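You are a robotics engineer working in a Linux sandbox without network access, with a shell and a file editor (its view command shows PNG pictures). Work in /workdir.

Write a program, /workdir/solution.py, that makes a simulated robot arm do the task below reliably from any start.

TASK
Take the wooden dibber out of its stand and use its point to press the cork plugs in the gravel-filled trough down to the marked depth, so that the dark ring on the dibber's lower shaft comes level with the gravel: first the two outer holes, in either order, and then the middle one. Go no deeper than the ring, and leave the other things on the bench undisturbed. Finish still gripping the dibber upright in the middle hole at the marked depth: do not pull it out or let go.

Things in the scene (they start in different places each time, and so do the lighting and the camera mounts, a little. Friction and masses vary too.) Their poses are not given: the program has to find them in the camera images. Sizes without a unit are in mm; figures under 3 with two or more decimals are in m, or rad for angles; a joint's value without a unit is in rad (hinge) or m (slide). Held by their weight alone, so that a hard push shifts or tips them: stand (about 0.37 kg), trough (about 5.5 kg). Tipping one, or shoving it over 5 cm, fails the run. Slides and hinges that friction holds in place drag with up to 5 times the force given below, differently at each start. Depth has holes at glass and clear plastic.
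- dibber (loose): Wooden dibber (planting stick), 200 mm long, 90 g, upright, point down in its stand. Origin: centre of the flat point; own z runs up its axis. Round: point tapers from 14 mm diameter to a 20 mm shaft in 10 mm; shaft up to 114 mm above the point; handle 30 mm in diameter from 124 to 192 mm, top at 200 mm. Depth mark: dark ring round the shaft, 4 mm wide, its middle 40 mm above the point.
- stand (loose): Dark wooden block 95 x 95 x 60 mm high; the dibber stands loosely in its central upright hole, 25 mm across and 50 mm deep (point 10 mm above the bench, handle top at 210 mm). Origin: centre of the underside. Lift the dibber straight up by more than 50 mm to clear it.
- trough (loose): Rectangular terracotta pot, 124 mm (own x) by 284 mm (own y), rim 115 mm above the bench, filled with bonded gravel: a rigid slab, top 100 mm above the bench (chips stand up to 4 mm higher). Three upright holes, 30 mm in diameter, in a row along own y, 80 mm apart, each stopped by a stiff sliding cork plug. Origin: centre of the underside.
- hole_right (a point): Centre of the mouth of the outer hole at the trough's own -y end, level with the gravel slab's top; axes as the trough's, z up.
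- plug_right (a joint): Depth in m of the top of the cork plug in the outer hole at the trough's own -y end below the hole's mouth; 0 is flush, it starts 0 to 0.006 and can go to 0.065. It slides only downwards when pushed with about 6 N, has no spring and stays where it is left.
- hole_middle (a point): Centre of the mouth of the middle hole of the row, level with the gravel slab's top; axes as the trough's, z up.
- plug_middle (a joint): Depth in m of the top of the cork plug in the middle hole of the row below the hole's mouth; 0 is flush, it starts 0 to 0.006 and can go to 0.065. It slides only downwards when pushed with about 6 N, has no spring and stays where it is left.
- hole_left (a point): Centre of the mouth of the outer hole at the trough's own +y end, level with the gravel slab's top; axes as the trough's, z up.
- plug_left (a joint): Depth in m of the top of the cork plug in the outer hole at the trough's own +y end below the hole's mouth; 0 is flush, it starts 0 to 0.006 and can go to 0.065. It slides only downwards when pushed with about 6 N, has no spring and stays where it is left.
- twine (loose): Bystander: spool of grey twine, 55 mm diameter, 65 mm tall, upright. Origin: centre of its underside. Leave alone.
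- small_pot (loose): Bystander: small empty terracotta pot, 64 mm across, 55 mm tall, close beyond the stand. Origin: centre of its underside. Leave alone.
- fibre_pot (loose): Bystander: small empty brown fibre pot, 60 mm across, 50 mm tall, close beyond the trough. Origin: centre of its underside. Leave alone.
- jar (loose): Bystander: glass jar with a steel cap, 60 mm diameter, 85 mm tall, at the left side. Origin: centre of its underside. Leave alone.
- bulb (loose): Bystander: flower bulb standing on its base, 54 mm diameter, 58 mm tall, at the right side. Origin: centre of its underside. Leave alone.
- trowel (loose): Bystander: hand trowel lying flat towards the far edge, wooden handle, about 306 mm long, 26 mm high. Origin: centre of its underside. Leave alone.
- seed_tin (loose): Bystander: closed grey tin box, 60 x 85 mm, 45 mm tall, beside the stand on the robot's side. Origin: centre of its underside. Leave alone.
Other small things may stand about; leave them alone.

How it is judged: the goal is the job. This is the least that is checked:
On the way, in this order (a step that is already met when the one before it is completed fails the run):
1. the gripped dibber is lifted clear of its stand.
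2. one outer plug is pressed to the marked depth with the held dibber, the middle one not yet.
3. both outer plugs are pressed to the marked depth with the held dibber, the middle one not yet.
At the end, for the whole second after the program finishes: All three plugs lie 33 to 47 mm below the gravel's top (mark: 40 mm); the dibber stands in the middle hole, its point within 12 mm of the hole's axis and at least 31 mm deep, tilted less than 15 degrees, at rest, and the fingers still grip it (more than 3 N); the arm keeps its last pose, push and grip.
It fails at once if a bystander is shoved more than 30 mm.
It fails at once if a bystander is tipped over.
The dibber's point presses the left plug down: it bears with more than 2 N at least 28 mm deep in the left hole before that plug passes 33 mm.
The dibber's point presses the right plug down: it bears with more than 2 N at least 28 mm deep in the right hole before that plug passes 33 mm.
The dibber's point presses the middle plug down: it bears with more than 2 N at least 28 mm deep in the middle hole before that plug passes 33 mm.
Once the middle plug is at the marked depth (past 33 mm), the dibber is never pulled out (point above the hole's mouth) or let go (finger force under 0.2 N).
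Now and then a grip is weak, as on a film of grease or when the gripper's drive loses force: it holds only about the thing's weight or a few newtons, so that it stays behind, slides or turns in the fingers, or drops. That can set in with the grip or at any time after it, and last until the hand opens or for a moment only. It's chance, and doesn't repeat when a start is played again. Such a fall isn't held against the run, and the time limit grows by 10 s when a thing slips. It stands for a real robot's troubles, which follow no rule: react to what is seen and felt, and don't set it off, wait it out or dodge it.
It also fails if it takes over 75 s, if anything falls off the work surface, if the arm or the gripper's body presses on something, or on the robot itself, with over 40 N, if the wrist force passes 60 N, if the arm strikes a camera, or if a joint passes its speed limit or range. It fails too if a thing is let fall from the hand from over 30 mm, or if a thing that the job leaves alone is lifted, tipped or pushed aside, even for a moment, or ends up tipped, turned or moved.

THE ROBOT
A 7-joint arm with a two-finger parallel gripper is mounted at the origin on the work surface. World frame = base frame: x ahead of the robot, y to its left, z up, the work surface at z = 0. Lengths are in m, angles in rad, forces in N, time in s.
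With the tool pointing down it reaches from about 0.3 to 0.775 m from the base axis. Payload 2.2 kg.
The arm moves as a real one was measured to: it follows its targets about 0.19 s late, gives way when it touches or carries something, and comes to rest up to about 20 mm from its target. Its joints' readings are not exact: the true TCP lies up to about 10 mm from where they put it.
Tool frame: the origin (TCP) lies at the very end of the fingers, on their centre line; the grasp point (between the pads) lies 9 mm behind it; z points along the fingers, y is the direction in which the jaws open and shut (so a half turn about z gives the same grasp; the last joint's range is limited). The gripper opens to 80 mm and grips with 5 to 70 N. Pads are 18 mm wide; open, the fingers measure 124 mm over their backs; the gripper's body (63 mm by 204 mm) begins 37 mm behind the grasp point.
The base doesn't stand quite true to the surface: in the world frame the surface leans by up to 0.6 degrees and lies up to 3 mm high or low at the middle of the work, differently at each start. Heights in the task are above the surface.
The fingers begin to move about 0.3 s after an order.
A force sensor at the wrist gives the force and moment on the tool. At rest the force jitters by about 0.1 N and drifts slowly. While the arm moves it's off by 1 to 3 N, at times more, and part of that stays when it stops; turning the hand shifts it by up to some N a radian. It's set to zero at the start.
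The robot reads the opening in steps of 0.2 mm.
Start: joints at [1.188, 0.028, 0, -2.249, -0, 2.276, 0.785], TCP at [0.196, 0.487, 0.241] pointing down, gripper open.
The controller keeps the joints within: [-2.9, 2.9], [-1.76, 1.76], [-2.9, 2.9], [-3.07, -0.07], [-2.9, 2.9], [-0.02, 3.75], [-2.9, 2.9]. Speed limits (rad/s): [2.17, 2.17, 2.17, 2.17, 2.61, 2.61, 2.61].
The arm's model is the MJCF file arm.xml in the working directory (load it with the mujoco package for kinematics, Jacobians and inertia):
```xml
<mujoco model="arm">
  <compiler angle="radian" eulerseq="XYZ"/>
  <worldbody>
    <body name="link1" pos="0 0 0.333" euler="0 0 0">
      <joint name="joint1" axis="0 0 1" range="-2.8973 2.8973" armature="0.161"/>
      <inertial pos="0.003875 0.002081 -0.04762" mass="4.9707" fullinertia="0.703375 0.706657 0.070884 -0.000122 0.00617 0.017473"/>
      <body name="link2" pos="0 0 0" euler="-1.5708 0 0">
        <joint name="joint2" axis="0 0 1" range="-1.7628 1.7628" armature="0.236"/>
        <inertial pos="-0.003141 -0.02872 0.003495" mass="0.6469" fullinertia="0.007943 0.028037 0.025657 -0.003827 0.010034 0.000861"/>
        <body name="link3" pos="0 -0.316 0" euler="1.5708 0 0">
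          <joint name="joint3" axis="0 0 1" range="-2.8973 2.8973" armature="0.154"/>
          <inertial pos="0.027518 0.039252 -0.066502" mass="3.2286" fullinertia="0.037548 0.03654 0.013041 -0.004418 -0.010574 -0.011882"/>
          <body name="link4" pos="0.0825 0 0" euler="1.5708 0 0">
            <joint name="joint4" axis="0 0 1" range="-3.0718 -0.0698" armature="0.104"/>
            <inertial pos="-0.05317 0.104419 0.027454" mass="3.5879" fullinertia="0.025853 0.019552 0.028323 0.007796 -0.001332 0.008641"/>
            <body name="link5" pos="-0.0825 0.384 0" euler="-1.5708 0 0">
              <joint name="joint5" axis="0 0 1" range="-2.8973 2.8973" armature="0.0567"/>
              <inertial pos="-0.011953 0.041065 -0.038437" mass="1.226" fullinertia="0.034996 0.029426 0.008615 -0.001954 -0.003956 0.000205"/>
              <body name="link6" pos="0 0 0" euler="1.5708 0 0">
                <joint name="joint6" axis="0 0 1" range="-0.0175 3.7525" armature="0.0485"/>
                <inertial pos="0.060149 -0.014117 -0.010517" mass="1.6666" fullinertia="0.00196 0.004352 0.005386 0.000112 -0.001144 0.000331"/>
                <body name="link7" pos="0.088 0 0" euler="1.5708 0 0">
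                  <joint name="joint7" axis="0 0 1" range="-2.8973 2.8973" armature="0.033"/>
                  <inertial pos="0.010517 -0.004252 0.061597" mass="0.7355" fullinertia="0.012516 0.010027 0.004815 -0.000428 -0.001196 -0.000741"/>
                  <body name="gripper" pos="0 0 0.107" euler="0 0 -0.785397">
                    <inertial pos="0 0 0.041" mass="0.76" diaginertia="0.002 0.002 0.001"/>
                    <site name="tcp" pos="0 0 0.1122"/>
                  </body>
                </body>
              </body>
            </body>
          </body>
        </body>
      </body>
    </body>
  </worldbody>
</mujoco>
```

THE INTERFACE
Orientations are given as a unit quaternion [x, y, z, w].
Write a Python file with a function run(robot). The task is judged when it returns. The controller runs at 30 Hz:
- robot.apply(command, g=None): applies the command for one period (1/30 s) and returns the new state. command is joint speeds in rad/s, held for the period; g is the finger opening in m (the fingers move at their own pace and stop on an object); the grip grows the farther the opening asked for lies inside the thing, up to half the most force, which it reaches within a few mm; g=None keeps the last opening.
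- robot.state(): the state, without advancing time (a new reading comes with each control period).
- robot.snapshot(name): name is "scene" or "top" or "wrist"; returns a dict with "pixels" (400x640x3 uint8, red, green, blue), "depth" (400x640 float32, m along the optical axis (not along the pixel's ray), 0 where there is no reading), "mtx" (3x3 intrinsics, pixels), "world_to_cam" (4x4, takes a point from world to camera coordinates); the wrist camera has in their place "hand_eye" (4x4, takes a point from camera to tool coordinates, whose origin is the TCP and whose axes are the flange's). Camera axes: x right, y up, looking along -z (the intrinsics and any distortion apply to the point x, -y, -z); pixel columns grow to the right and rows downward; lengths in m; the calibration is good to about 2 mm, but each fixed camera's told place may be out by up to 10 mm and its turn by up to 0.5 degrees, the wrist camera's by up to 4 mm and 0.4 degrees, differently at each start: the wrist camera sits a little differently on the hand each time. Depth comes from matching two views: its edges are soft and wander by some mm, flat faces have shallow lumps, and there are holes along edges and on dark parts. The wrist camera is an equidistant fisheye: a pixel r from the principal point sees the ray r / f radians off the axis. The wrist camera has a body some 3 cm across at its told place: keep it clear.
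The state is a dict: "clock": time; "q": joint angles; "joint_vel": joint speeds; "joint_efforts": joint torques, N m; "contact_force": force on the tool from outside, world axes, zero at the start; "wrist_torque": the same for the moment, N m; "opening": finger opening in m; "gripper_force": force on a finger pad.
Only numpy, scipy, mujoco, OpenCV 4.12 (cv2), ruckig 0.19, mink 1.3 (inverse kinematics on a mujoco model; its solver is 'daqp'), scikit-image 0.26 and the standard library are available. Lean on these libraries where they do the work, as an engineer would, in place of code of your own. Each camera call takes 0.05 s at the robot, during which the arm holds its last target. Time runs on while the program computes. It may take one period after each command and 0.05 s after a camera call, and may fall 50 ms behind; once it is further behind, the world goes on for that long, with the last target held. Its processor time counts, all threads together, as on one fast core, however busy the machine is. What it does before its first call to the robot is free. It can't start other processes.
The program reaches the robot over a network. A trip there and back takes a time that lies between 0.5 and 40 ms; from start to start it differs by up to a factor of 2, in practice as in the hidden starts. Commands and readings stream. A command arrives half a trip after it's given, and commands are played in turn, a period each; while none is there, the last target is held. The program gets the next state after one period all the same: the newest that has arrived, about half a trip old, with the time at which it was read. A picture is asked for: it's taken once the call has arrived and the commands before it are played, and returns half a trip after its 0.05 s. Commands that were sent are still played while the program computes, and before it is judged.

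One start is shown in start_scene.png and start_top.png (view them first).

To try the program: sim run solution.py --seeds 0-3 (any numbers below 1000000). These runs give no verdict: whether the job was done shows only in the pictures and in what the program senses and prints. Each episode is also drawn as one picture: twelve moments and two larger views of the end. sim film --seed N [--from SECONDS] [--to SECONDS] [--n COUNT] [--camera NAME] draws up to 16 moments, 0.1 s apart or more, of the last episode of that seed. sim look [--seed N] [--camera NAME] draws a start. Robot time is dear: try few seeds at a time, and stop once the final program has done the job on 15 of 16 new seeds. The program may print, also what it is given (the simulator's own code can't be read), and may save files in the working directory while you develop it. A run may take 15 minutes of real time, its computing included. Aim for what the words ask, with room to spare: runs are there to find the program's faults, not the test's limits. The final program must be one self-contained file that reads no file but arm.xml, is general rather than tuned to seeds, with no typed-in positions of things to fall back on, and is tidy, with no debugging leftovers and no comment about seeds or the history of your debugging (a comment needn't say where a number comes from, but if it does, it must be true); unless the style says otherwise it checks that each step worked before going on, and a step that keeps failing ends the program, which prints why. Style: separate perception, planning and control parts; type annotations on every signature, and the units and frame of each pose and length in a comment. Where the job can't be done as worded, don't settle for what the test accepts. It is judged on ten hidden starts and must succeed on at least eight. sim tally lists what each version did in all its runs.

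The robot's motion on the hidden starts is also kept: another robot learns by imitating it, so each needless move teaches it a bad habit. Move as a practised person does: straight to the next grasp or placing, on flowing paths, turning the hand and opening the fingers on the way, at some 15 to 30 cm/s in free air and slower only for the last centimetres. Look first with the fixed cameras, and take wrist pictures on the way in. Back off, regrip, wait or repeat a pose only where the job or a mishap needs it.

```bash
cd /workdir; ls -la; sim --help; nproc; python --version
```

View /workdir/start_scene.png

View /workdir/start_top.png

```text
total 724
drwxr-xr-x  3 agent agent   4096 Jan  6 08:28 .
drwxr-xr-x 23 root  root    4096 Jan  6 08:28 ..
-rw-r--r--  1 agent agent   2540 Jan  1  1970 arm.xml
drwxr-xr-x  2 agent agent   4096 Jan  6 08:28 pics
-rw-r--r--  1 agent agent 358247 Jan  1  1970 start_scene.png
-rw-r--r--  1 agent agent 361016 Jan  1  1970 start_top.png
usage: sim [-h] {run,look,film,tally} ...

positional arguments:
  {run,look,film,tally}

options:
  -h, --help            show this help message and exit
4
Python 3.13.15
```

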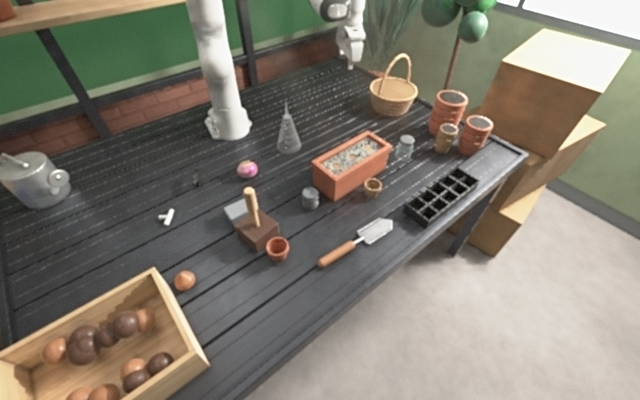

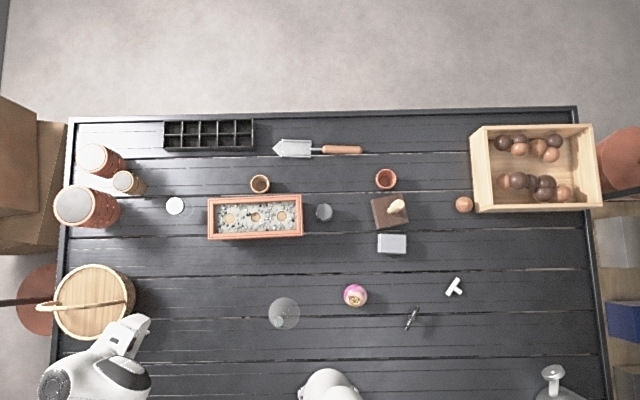

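```bash
cd /workdir; sim run --help; sim look --help; sim film --help; ls pics; mkdir -p dev; cat > dev/grab.py <<'E'
import numpy as np, pickle, time, os
def run(robot):
    d={n:robot.snapshot(n) for n in ("scene","top","wrist")}
    d['state']=robot.state()
    print(d['state'])
    for n in ("scene","top","wrist"):
        print({k:v for k,v in d[n].items() if k not in('pixels','depth')})
    pickle.dump(d,open(f'/workdir/dev/grab_{time.time_ns()}.pkl','wb'))
E
sim run dev/grab.py --seeds 0-3; ls dev pics
```

```text
usage: sim run [-h] [--seeds SEEDS] [--film] program

positional arguments:
  program

options:
  -h, --help     show this help message and exit
  --seeds SEEDS
  --film
usage: sim look [-h] [--seed SEED] [--camera CAMERA]

options:
  -h, --help       show this help message and exit
  --seed SEED
  --camera CAMERA
usage: sim film [-h] [--seed SEED] [--from START] [--to STOP] [--n N]
                [--camera CAMERA]

options:
  -h, --help       show this help message and exit
  --seed SEED
  --from START
  --to STOP
  --n N
  --camera CAMERA
seed 0: ran (1.46 s)
  peaks (forces smoothed over 0.04 s; joint_speed as a share of its limit): {'wrist_N': 0.04, 'joint_speed': 0.0}
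  printed:
    {'clock': 0.1583, 'q': array([ 1.18789983e+00,  3.07270312e-02,  9.00990809e-05, -2.24810194e+00,
           -1.27063268e-05,  2.27635132e+00,  7.85390937e-01]), 'joint_vel': array([-0.00018147, -0.00038039,  0.000312  ,  0.00053621, -0.00051819,
           -0.0004691 ,  0.00149623]), 'joint_efforts': array([-5.81127440e-02, -2.97188338e+01, -2.34988470e-02,  2.09715383e+01,
            4.77407006e-01,  2.31723530e+00, -2.74034761e-02]), 'contact_force': array([-0.08996219,  0.07237088, -0.09372538]), 'wrist_torque': array([ 0.01384105, -0.00476732,  0.00147801]), 'gripper_force': 0.0, 'opening': 0.080591}
    {'mtx': array([[305.58422941,   0.        , 317.8079598 ],
           [  0.        , 305.58422941, 197.9577446 ],
           [  0.        ,   0.        ,   1.        ]]), 'world_to_cam': array([[ 0.62968867,  0.77681306,  0.00732457, -0.37953004],
           [-0.57676143,  0.46116788,  0.67429254,  0.27736827],
           [ 0.5204214 , -0.4288189 ,  0.738428  , -1.37879105],
           [ 0.        ,  0.        ,  0.        ,  1.        ]])}
    {'mtx': array([[370.00544803,   0.        , 322.33655043],
           [  0.        , 370.00544803, 200.71872853],
           [  0.        ,   0.        ,   1.        ]]), 'world_to_cam': array([[-1.01466716e-02, -9.99940151e-01, -4.09129790e-03,
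             5.48408396e-04],
           [ 9.85109032e-01, -1.06982750e-02,  1.71597617e-01,
            -6.12273004e-01],
           [-1.71631117e-01, -2.28922985e-03,  9.85158626e-01,
            -1.12617385e+00],
           [ 0.00000000e+00,  0.00000000e+00,  0.00000000e+00,
             1.00000000e+00]])}
    {'mtx': array([[309.70691629,   0.        , 321.27121144],
           [  0.        , 309.70691629, 198.23532203],
           [  0.        ,   0.        ,   1.        ]]), 'hand_eye': array([[-5.32617753e-04,  9.31415052e-01,  3.63958400e-01,
             7.91130546e-02],
           [ 9.99999809e-01,  6.09726881e-04, -9.69647723e-05,
             3.81402231e-03],
           [-3.12229668e-04,  3.63958279e-01, -9.31415199e-01,
            -9.33649246e-02],
           [ 0.00000000e+00,  0.00000000e+00,  0.00000000e+00,
             1.00000000e+00]])}
seed 1: ran (1.47 s)
  peaks (forces smoothed over 0.04 s; joint_speed as a share of its limit): {'wrist_N': 0.05, 'joint_speed': 0.0}
  printed:
    {'clock': 0.1667, 'q': array([ 1.18789592e+00,  3.07357246e-02,  9.52785736e-05, -2.24808449e+00,
           -1.26275388e-05,  2.27635104e+00,  7.85417812e-01]), 'joint_vel': array([-8.02341670e-04, -1.45973279e-04, -5.53386319e-04,  1.03147520e-03,
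           -9.77989130e-05, -4.19773517e-04, -8.03891674e-04]), 'joint_efforts': array([ -0.22701497, -29.52919541,  -0.18074644,  21.0547281 ,
             0.47516067,   2.3426652 ,  -0.03232689]), 'contact_force': array([-0.03402869,  0.15777854,  0.00458277]), 'wrist_torque': array([ 0.01646841, -0.01137621, -0.00312577]), 'gripper_force': 0.0, 'opening': 0.080591}
    {'mtx': array([[305.58422941,   0.        , 317.8079598 ],
           [  0.        , 305.58422941, 197.9577446 ],
           [  0.        ,   0.        ,   1.        ]]), 'world_to_cam': array([[ 0.64895282,  0.76082222,  0.00312822, -0.39971855],
           [-0.54344815,  0.46065553,  0.70175536,  0.26271524],
           [ 0.53247004, -0.45710614,  0.71241114, -1.36204773],
           [ 0.        ,  0.        ,  0.        ,  1.        ]])}
    {'mtx': array([[370.00544803,   0.        , 322.33655043],
           [  0.        , 370.00544803, 200.71872853],
           [  0.        ,   0.        ,   1.        ]]), 'world_to_cam': array([[-0.01977944, -0.9997846 , -0.00628651,  0.02653604],
           [ 0.98483569, -0.02056688,  0.17226624, -0.60326972],
           [-0.17235843, -0.00278385,  0.98503037, -1.14436888],
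           [ 0.        ,  0.        ,  0.        ,  1.        ]])}
    {'mtx': array([[309.70691629,   0.        , 321.27121144],
           [  0.        , 309.70691629, 198.23532203],
           [  0.        ,   0.        ,   1.        ]]), 'hand_eye': array([[-5.32617753e-04,  9.31415052e-01,  3.63958400e-01,
             7.91127319e-02],
           [ 9.99999809e-01,  6.09726881e-04, -9.69647723e-05,
             3.81850785e-03],
           [-3.12229668e-04,  3.63958279e-01, -9.31415199e-01,
            -9.33660742e-02],
           [ 0.00000000e+00,  0.00000000e+00,  0.00000000e+00,
             1.00000000e+00]])}
seed 2: ran (1.47 s)
  peaks (forces smoothed over 0.04 s; joint_speed as a share of its limit): {'wrist_N': 0.04, 'joint_speed': 0.0}
  printed:
    {'clock': 0.1667, 'q': array([ 1.18790573e+00,  3.07175139e-02,  1.01272353e-04, -2.24809036e+00,
           -1.13669908e-05,  2.27634618e+00,  7.85391075e-01]), 'joint_vel': array([ 1.23855821e-03,  1.35807623e-03,  1.50871466e-03, -1.29662746e-04,
           -2.42881176e-04,  4.75231361e-05, -1.04141176e-03]), 'joint_efforts': array([-2.29854471e-02, -2.97622832e+01,  2.23564597e-02,  2.09434335e+01,
            4.72373171e-01,  2.31122710e+00, -2.26605455e-02]), 'contact_force': array([-0.04723089,  0.04253195, -0.00458004]), 'wrist_torque': array([-0.0017486 ,  0.00186276, -0.00315923]), 'gripper_force': 0.0, 'opening': 0.080591}
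    {'mtx': array([[305.58422941,   0.        , 317.8079598 ],
           [  0.        , 305.58422941, 197.9577446 ],
           [  0.        ,   0.        ,   1.        ]]), 'world_to_cam': array([[ 0.6221448 ,  0.78287549, -0.00646575, -0.37395975],
           [-0.57629856,  0.46353859,  0.67306163,  0.2985856 ],
           [ 0.52992058, -0.41501559,  0.73955814, -1.3742143 ],
           [ 0.        ,  0.        ,  0.        ,  1.        ]])}
    {'mtx': array([[370.00544803,   0.        , 322.33655043],
           [  0.        , 370.00544803, 200.71872853],
           [  0.        ,   0.        ,   1.        ]]), 'world_to_cam': array([[ 0.01371018, -0.99971278,  0.01965678, -0.01312928],
           [ 0.98369212,  0.01701112,  0.17905426, -0.6155254 ],
           [-0.17933722,  0.01688136,  0.98364281, -1.14699657],
           [ 0.        ,  0.        ,  0.        ,  1.        ]])}
    {'mtx': array([[309.70691629,   0.        , 321.27121144],
           [  0.        , 309.70691629, 198.23532203],
           [  0.        ,   0.        ,   1.        ]]), 'hand_eye': array([[-5.32617753e-04,  9.31415052e-01,  3.63958400e-01,
             7.91135542e-02],
           [ 9.99999809e-01,  6.09726881e-04, -9.69647723e-05,
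             3.82592773e-03],
           [-3.12229668e-04,  3.63958279e-01, -9.31415199e-01,
            -9.33683111e-02],
           [ 0.00000000e+00,  0.00000000e+00,  0.00000000e+00,
             1.00000000e+00]])}
seed 3: ran (1.46 s)
  peaks (forces smoothed over 0.04 s; joint_speed as a share of its limit): {'wrist_N': 0.03, 'joint_speed': 0.0}
  printed:
    {'clock': 0.1583, 'q': array([ 1.18789683e+00,  3.07118855e-02,  9.62639038e-05, -2.24810690e+00,
           -1.83852700e-05,  2.27634565e+00,  7.85402478e-01]), 'joint_vel': array([ 0.00010595,  0.00080654,  0.00085373,  0.00085516, -0.00065578,
            0.00033429,  0.00011392]), 'joint_efforts': array([ 2.35979550e-01, -2.97442795e+01,  2.65219204e-01,  2.09513428e+01,
            4.65430510e-01,  2.30355418e+00, -2.69452335e-02]), 'contact_force': array([-0.06917808,  0.13750717,  0.04563315]), 'wrist_torque': array([ 0.00041836, -0.01062534,  0.00388082]), 'gripper_force': 0.0, 'opening': 0.080591}
    {'mtx': array([[305.58422941,   0.        , 317.8079598 ],
           [  0.        , 305.58422941, 197.9577446 ],
           [  0.        ,   0.        ,   1.        ]]), 'world_to_cam': array([[ 0.62498801,  0.7806262 ,  0.00356645, -0.37366972],
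           [-0.58295408,  0.46367871,  0.66720806,  0.30867246],
           [ 0.5191864 , -0.41907612,  0.74486287, -1.37391721],
           [ 0.        ,  0.        ,  0.        ,  1.        ]])}
    {'mtx': array([[370.00544803,   0.        , 322.33655043],
           [  0.        , 370.00544803, 200.71872853],
           [  0.        ,   0.        ,   1.        ]]), 'world_to_cam': array([[ 0.02339184, -0.99970032, -0.00721754,  0.00469501],
           [ 0.9875296 ,  0.02198157,  0.15589128, -0.59011248],
           [-0.15568591, -0.01077412,  0.98774785, -1.15754566],
           [ 0.        ,  0.        ,  0.        ,  1.        ]])}
    {'mtx': array([[309.70691629,   0.        , 321.27121144],
           [  0.        , 309.70691629, 198.23532203],
           [  0.        ,   0.        ,   1.        ]]), 'hand_eye': array([[-5.32617753e-04,  9.31415052e-01,  3.63958400e-01,
             7.91119474e-02],
           [ 9.99999809e-01,  6.09726881e-04, -9.69647723e-05,
             3.81757211e-03],
           [-3.12229668e-04,  3.63958279e-01, -9.31415199e-01,
            -9.33655991e-02],
           [ 0.00000000e+00,  0.00000000e+00,  0.00000000e+00,
             1.00000000e+00]])}
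4 run
dev:
grab.py
grab_1799224282765794185.pkl
grab_1799224282774813184.pkl
grab_1799224282920279915.pkl
grab_1799224283262360859.pkl

pics:
```

```bash
cd /workdir; cat > dev/v.py <<'E'
import numpy as np,pickle,glob,cv2
def cloud(s):
    K=s['mtx'];d=s['depth'];v,u=np.mgrid[:400,:640]
    p=np.stack([(u-K[0,2])/K[0,0]*d,-(v-K[1,2])/K[1,1]*d,-d],-1)
    T=np.linalg.inv(s['world_to_cam']);return p@T[:3,:3].T+T[:3,3]
rows=[]
for f in sorted(glob.glob('dev/grab_*.pkl')):
    d=pickle.load(open(f,'rb'));s=d['top'];P=cloud(s)
    h=cv2.applyColorMap(np.clip((P[...,2]+.02)/.25*255,0,255).astype('u1'),cv2.COLORMAP_TURBO);h[s['depth']==0]=0
    r=np.hstack([s['pixels'][130:290,160:480,::-1],h[130:290,160:480]])
    rows.append(cv2.resize(r,None,fx=2.5,fy=2.5,interpolation=cv2.INTER_NEAREST))
cv2.imwrite('dev/a.png',np.vstack(rows))
s=d['scene'];P=cloud(s)
h=cv2.applyColorMap(np.clip((P[...,2]+.02)/.25*255,0,255).astype('u1'),cv2.COLORMAP_TURBO);h[s['depth']==0]=0
w=d['wrist'];hw=cv2.applyColorMap(np.clip(w['depth']/.5*255,0,255).astype('u1'),cv2.COLORMAP_TURBO);hw[w['depth']==0]=0
cv2.imwrite('dev/b.png',np.vstack([np.hstack([s['pixels'][...,::-1],h]),np.hstack([w['pixels'][...,::-1],hw])]))
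E
python dev/v.py
```

View /workdir/dev/a.png

View /workdir/dev/b.png

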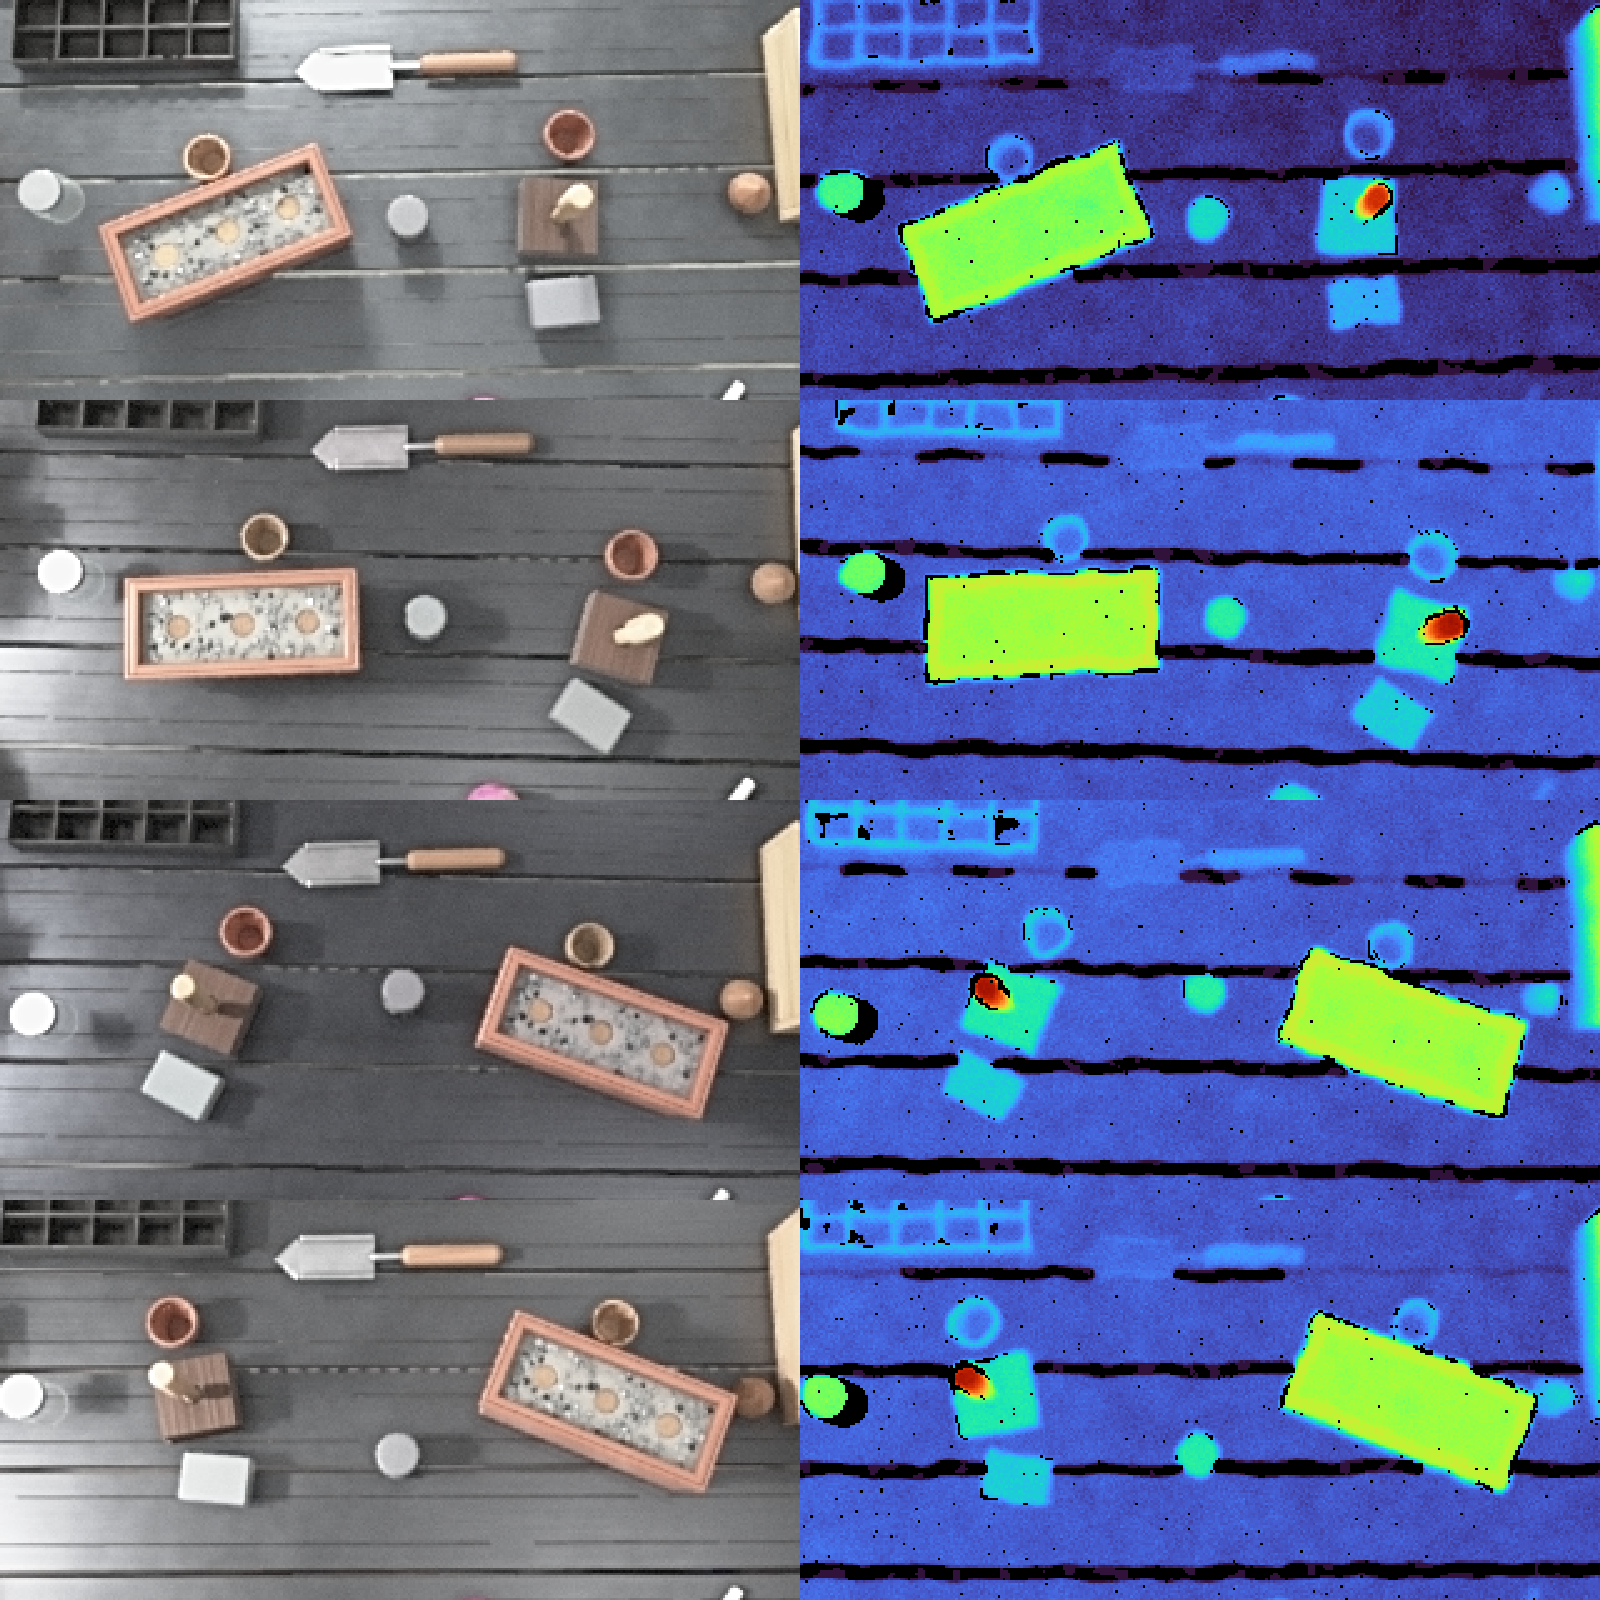

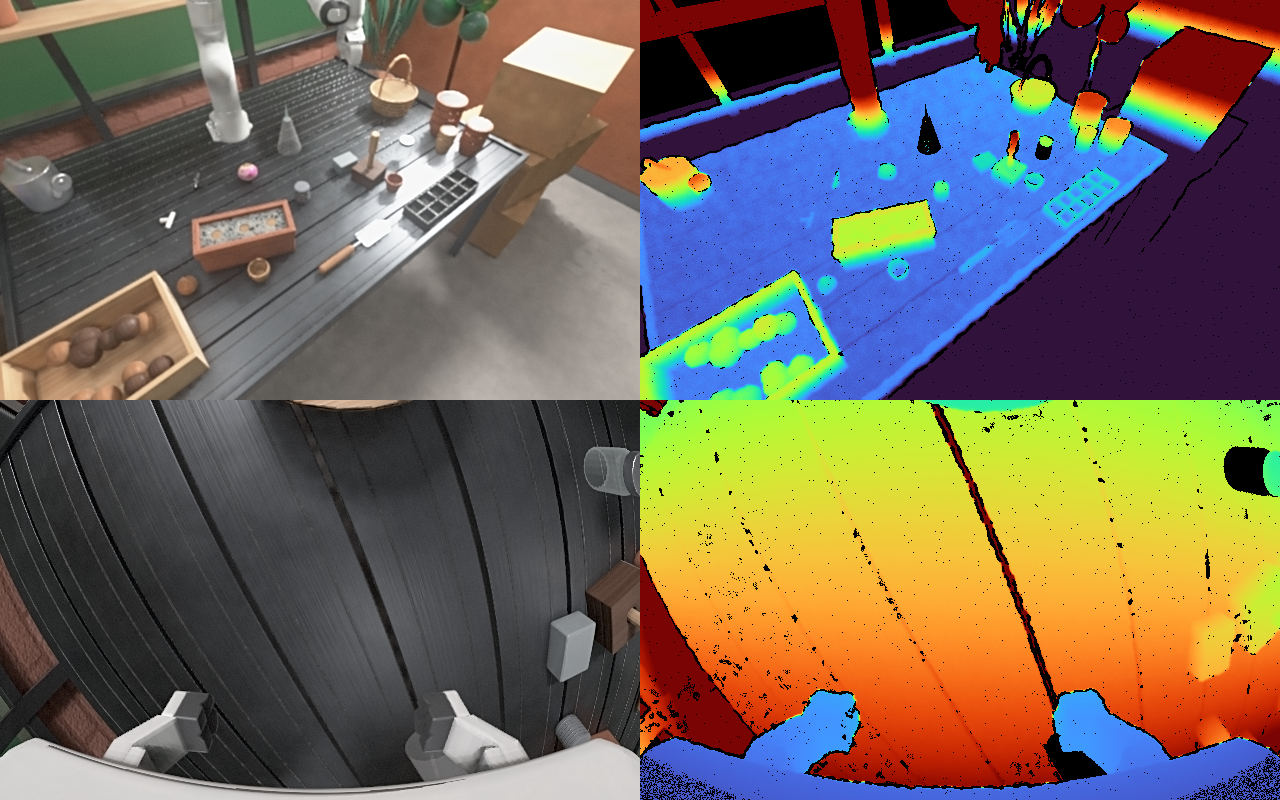

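```bash
cd /workdir; cat > dev/explore.py <<'E'
import numpy as np, pickle, time, cv2, mujoco
from scipy.spatial.transform import Rotation as Rot
m=mujoco.MjModel.from_xml_path('arm.xml');d=mujoco.MjData(m)
def fk(q):
    d.qpos[:]=q;mujoco.mj_kinematics(m,d);mujoco.mj_comPos(m,d)
    J=np.zeros((6,7));mujoco.mj_jacSite(m,d,J[:3],J[3:],0)
    return d.site_xpos[0].copy(),d.site_xmat[0].reshape(3,3).copy(),J
def ik(q,p,yaw):
    R=Rot.from_euler('z',yaw).as_matrix()@np.diag([1,-1,-1.]);q=q.copy()
    for i in range(4):
        pp,RR,J=fk(q);e=np.r_[p-pp,Rot.from_matrix(R@RR.T).as_rotvec()]
        c=[0,1,3,4,5,6];q[c]+=np.linalg.solve(J[:,c],e)
    return q
def cloud(s):
    K=s['mtx'];d=s['depth'];v,u=np.mgrid[:400,:640]
    p=np.stack([(u-K[0,2])/K[0,0]*d,-(v-K[1,2])/K[1,1]*d,-d],-1)
    T=np.linalg.inv(s['world_to_cam']);return p@T[:3,:3].T+T[:3,3]
def survey(s):
    P=cloud(s);ok=(s['depth']>0)&(P[...,0]>.3)&(P[...,0]<.8)&(abs(P[...,1])<.48)
    Q=P[ok][::7];Q=Q[abs(Q[:,2])<.03];A=np.c_[Q[:,:2],np.ones(len(Q))];k=np.ones(len(Q),bool)
    for t in(.01,.005,.004,.004):
        c=np.linalg.lstsq(A[k],Q[k,2],rcond=None)[0];k=abs(A@c-Q[:,2])<t
    H=P[...,2]-P[...,:2]@c[:2]-c[2]
    n,l,st,_=cv2.connectedComponentsWithStats((ok&(H>.09)&(H<.13)).astype('u1'))
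    for i in range(1,n):
        if st[i,4]>1500:
            r=cv2.minAreaRect(P[l==i][:,:2].astype('f4'));print(r)
            if abs(max(r[1])-.284)<.03: tr=r
    n,l,st,_=cv2.connectedComponentsWithStats((ok&(H>.185)&(H<.23)).astype('u1'))
    for i in range(1,n):
        if st[i,4]>20: db=P[l==i].mean(0);print(db,st[i,4])
    a=np.radians(tr[2])+(0 if tr[1][0]>tr[1][1] else np.pi/2);u=np.array([np.cos(a),np.sin(a)]);u*=np.sign(u[1])
    print('plane',c)
    return db[:2],np.array(tr[0]),u
def run(robot):
    log=[];pics=[];top=robot.snapshot('top');db,tc,u=survey(top)
    s=robot.state();qc=s['q'].copy();qr=qc.copy();p,R,_=fk(qc);x=np.r_[p,np.arctan2(R[1,0],R[0,0])]
    I=np.zeros(7);hist=[qr]*7
    def snap(tag,n='wrist'):
        a=robot.state();w=robot.snapshot(n);pics.append(dict(tag=tag,a=a,b=robot.state(),img=w,i=len(log)))
    def go(x1,T,g=None,ki=0,shots=(),tag=''):
        nonlocal x,qc,qr,s,I
        x0=x.copy();N=int(T*30)
        for i in range(1,N+1):
            t=i/N;x=x0+(np.array(x1)-x0)*(10*t**3-15*t**4+6*t**5);qr=ik(qr,x[:3],x[3]);hist.append(qr)
            I=I+ki/30*(hist[-7]-s['q']);v=(qr+I-qc)*30;qc=qc+v/30;s=robot.apply(v,g);log.append(dict(s,qc=qc,qr=qr,x=x,tag=tag))
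            if i in shots:snap(tag+str(i))
    ty=np.arctan2(u[1],u[0])-np.pi/2
    go([*db,.29,ty],3.5,shots=(70,80,90,100),tag='app');go(x,1.,tag='w');snap('above');go(x,1.5,ki=2,tag='w');snap('above2')
    go([*db,.235,ty],.8,ki=2,tag='d');go(x,.6,ki=2);snap('low')
    go([*db,.175,ty],1,ki=2,tag='d');go(x,1,ki=2);snap('open');go(x,1.5,g=0.,tag='close');snap('closed');snap('sc','scene')
    go([*db,.31,ty],1.5,ki=2,shots=(15,25),tag='lift');go(x,.5,ki=2);snap('lifted')
    h=tc+u*.08*np.sign((db-tc)@u)
    go([*h,.31,ty],2,ki=2,shots=(30,40,50),tag='carry');go(x,1,ki=2);snap('over');snap('sc','scene')
    go([*h,.28,ty],1,ki=2);go(x,1,ki=2);snap('near')
    for k in range(25):
        go(x-[0,0,.002,0],.1,ki=2,tag='press')
        if k%8==7:snap('press')
        if np.linalg.norm(s['contact_force'])>36:break
    go(x,1,ki=0);snap('end');snap('sc','scene')
    go([*h,.31,ty],1.5,ki=2,tag='out');go(x,.6,ki=2);snap('out')
    pickle.dump(dict(log=log,pics=pics,top=top,db=db,tc=tc,u=u),open(f'/workdir/dev/ex_{time.time_ns()}.pkl','wb'))
E
sim run dev/explore.py --seeds 1-2; ls dev pics
```

```text
seed 1: ran (26.32 s, 0.05 s of it while the program computed)
  peaks (forces smoothed over 0.04 s; joint_speed as a share of its limit): {'wrist_N': 49.87, 'joint_speed': 0.46}
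  printed:
    ((0.5353127717971802, 0.2403257191181183), (0.1285439133644104, 0.2877711057662964), 21.008628845214844)
    [ 0.55069407 -0.17735526  0.19449166] 74
    plane [-0.00973243  0.0070543  -0.00165217]
seed 2: ran (26.48 s, 0.12 s of it while the program computed)
  peaks (forces smoothed over 0.04 s; joint_speed as a share of its limit): {'wrist_N': 40.45, 'joint_speed': 0.32}
  printed:
    ((0.543700635433197, -0.24734385311603546), (0.2871667742729187, 0.12773549556732178), 71.59953308105469)
    [0.5699159  0.2440166  0.21028064] 78
    plane [0.00570709 0.00850691 0.00262825]
seed 1 drawn, picture: /workdir/pics/film_6_1.png
seed 2 drawn, picture: /workdir/pics/film_6_2.png
2 run
dev:
a.png
b.png
ex_1799224410713611875.pkl
ex_1799224413183903578.pkl
explore.py
grab.py
grab_1799224282765794185.pkl
grab_1799224282774813184.pkl
grab_1799224282920279915.pkl
grab_1799224283262360859.pkl
v.py

pics:
film_6_1.png
film_6_2.png
```

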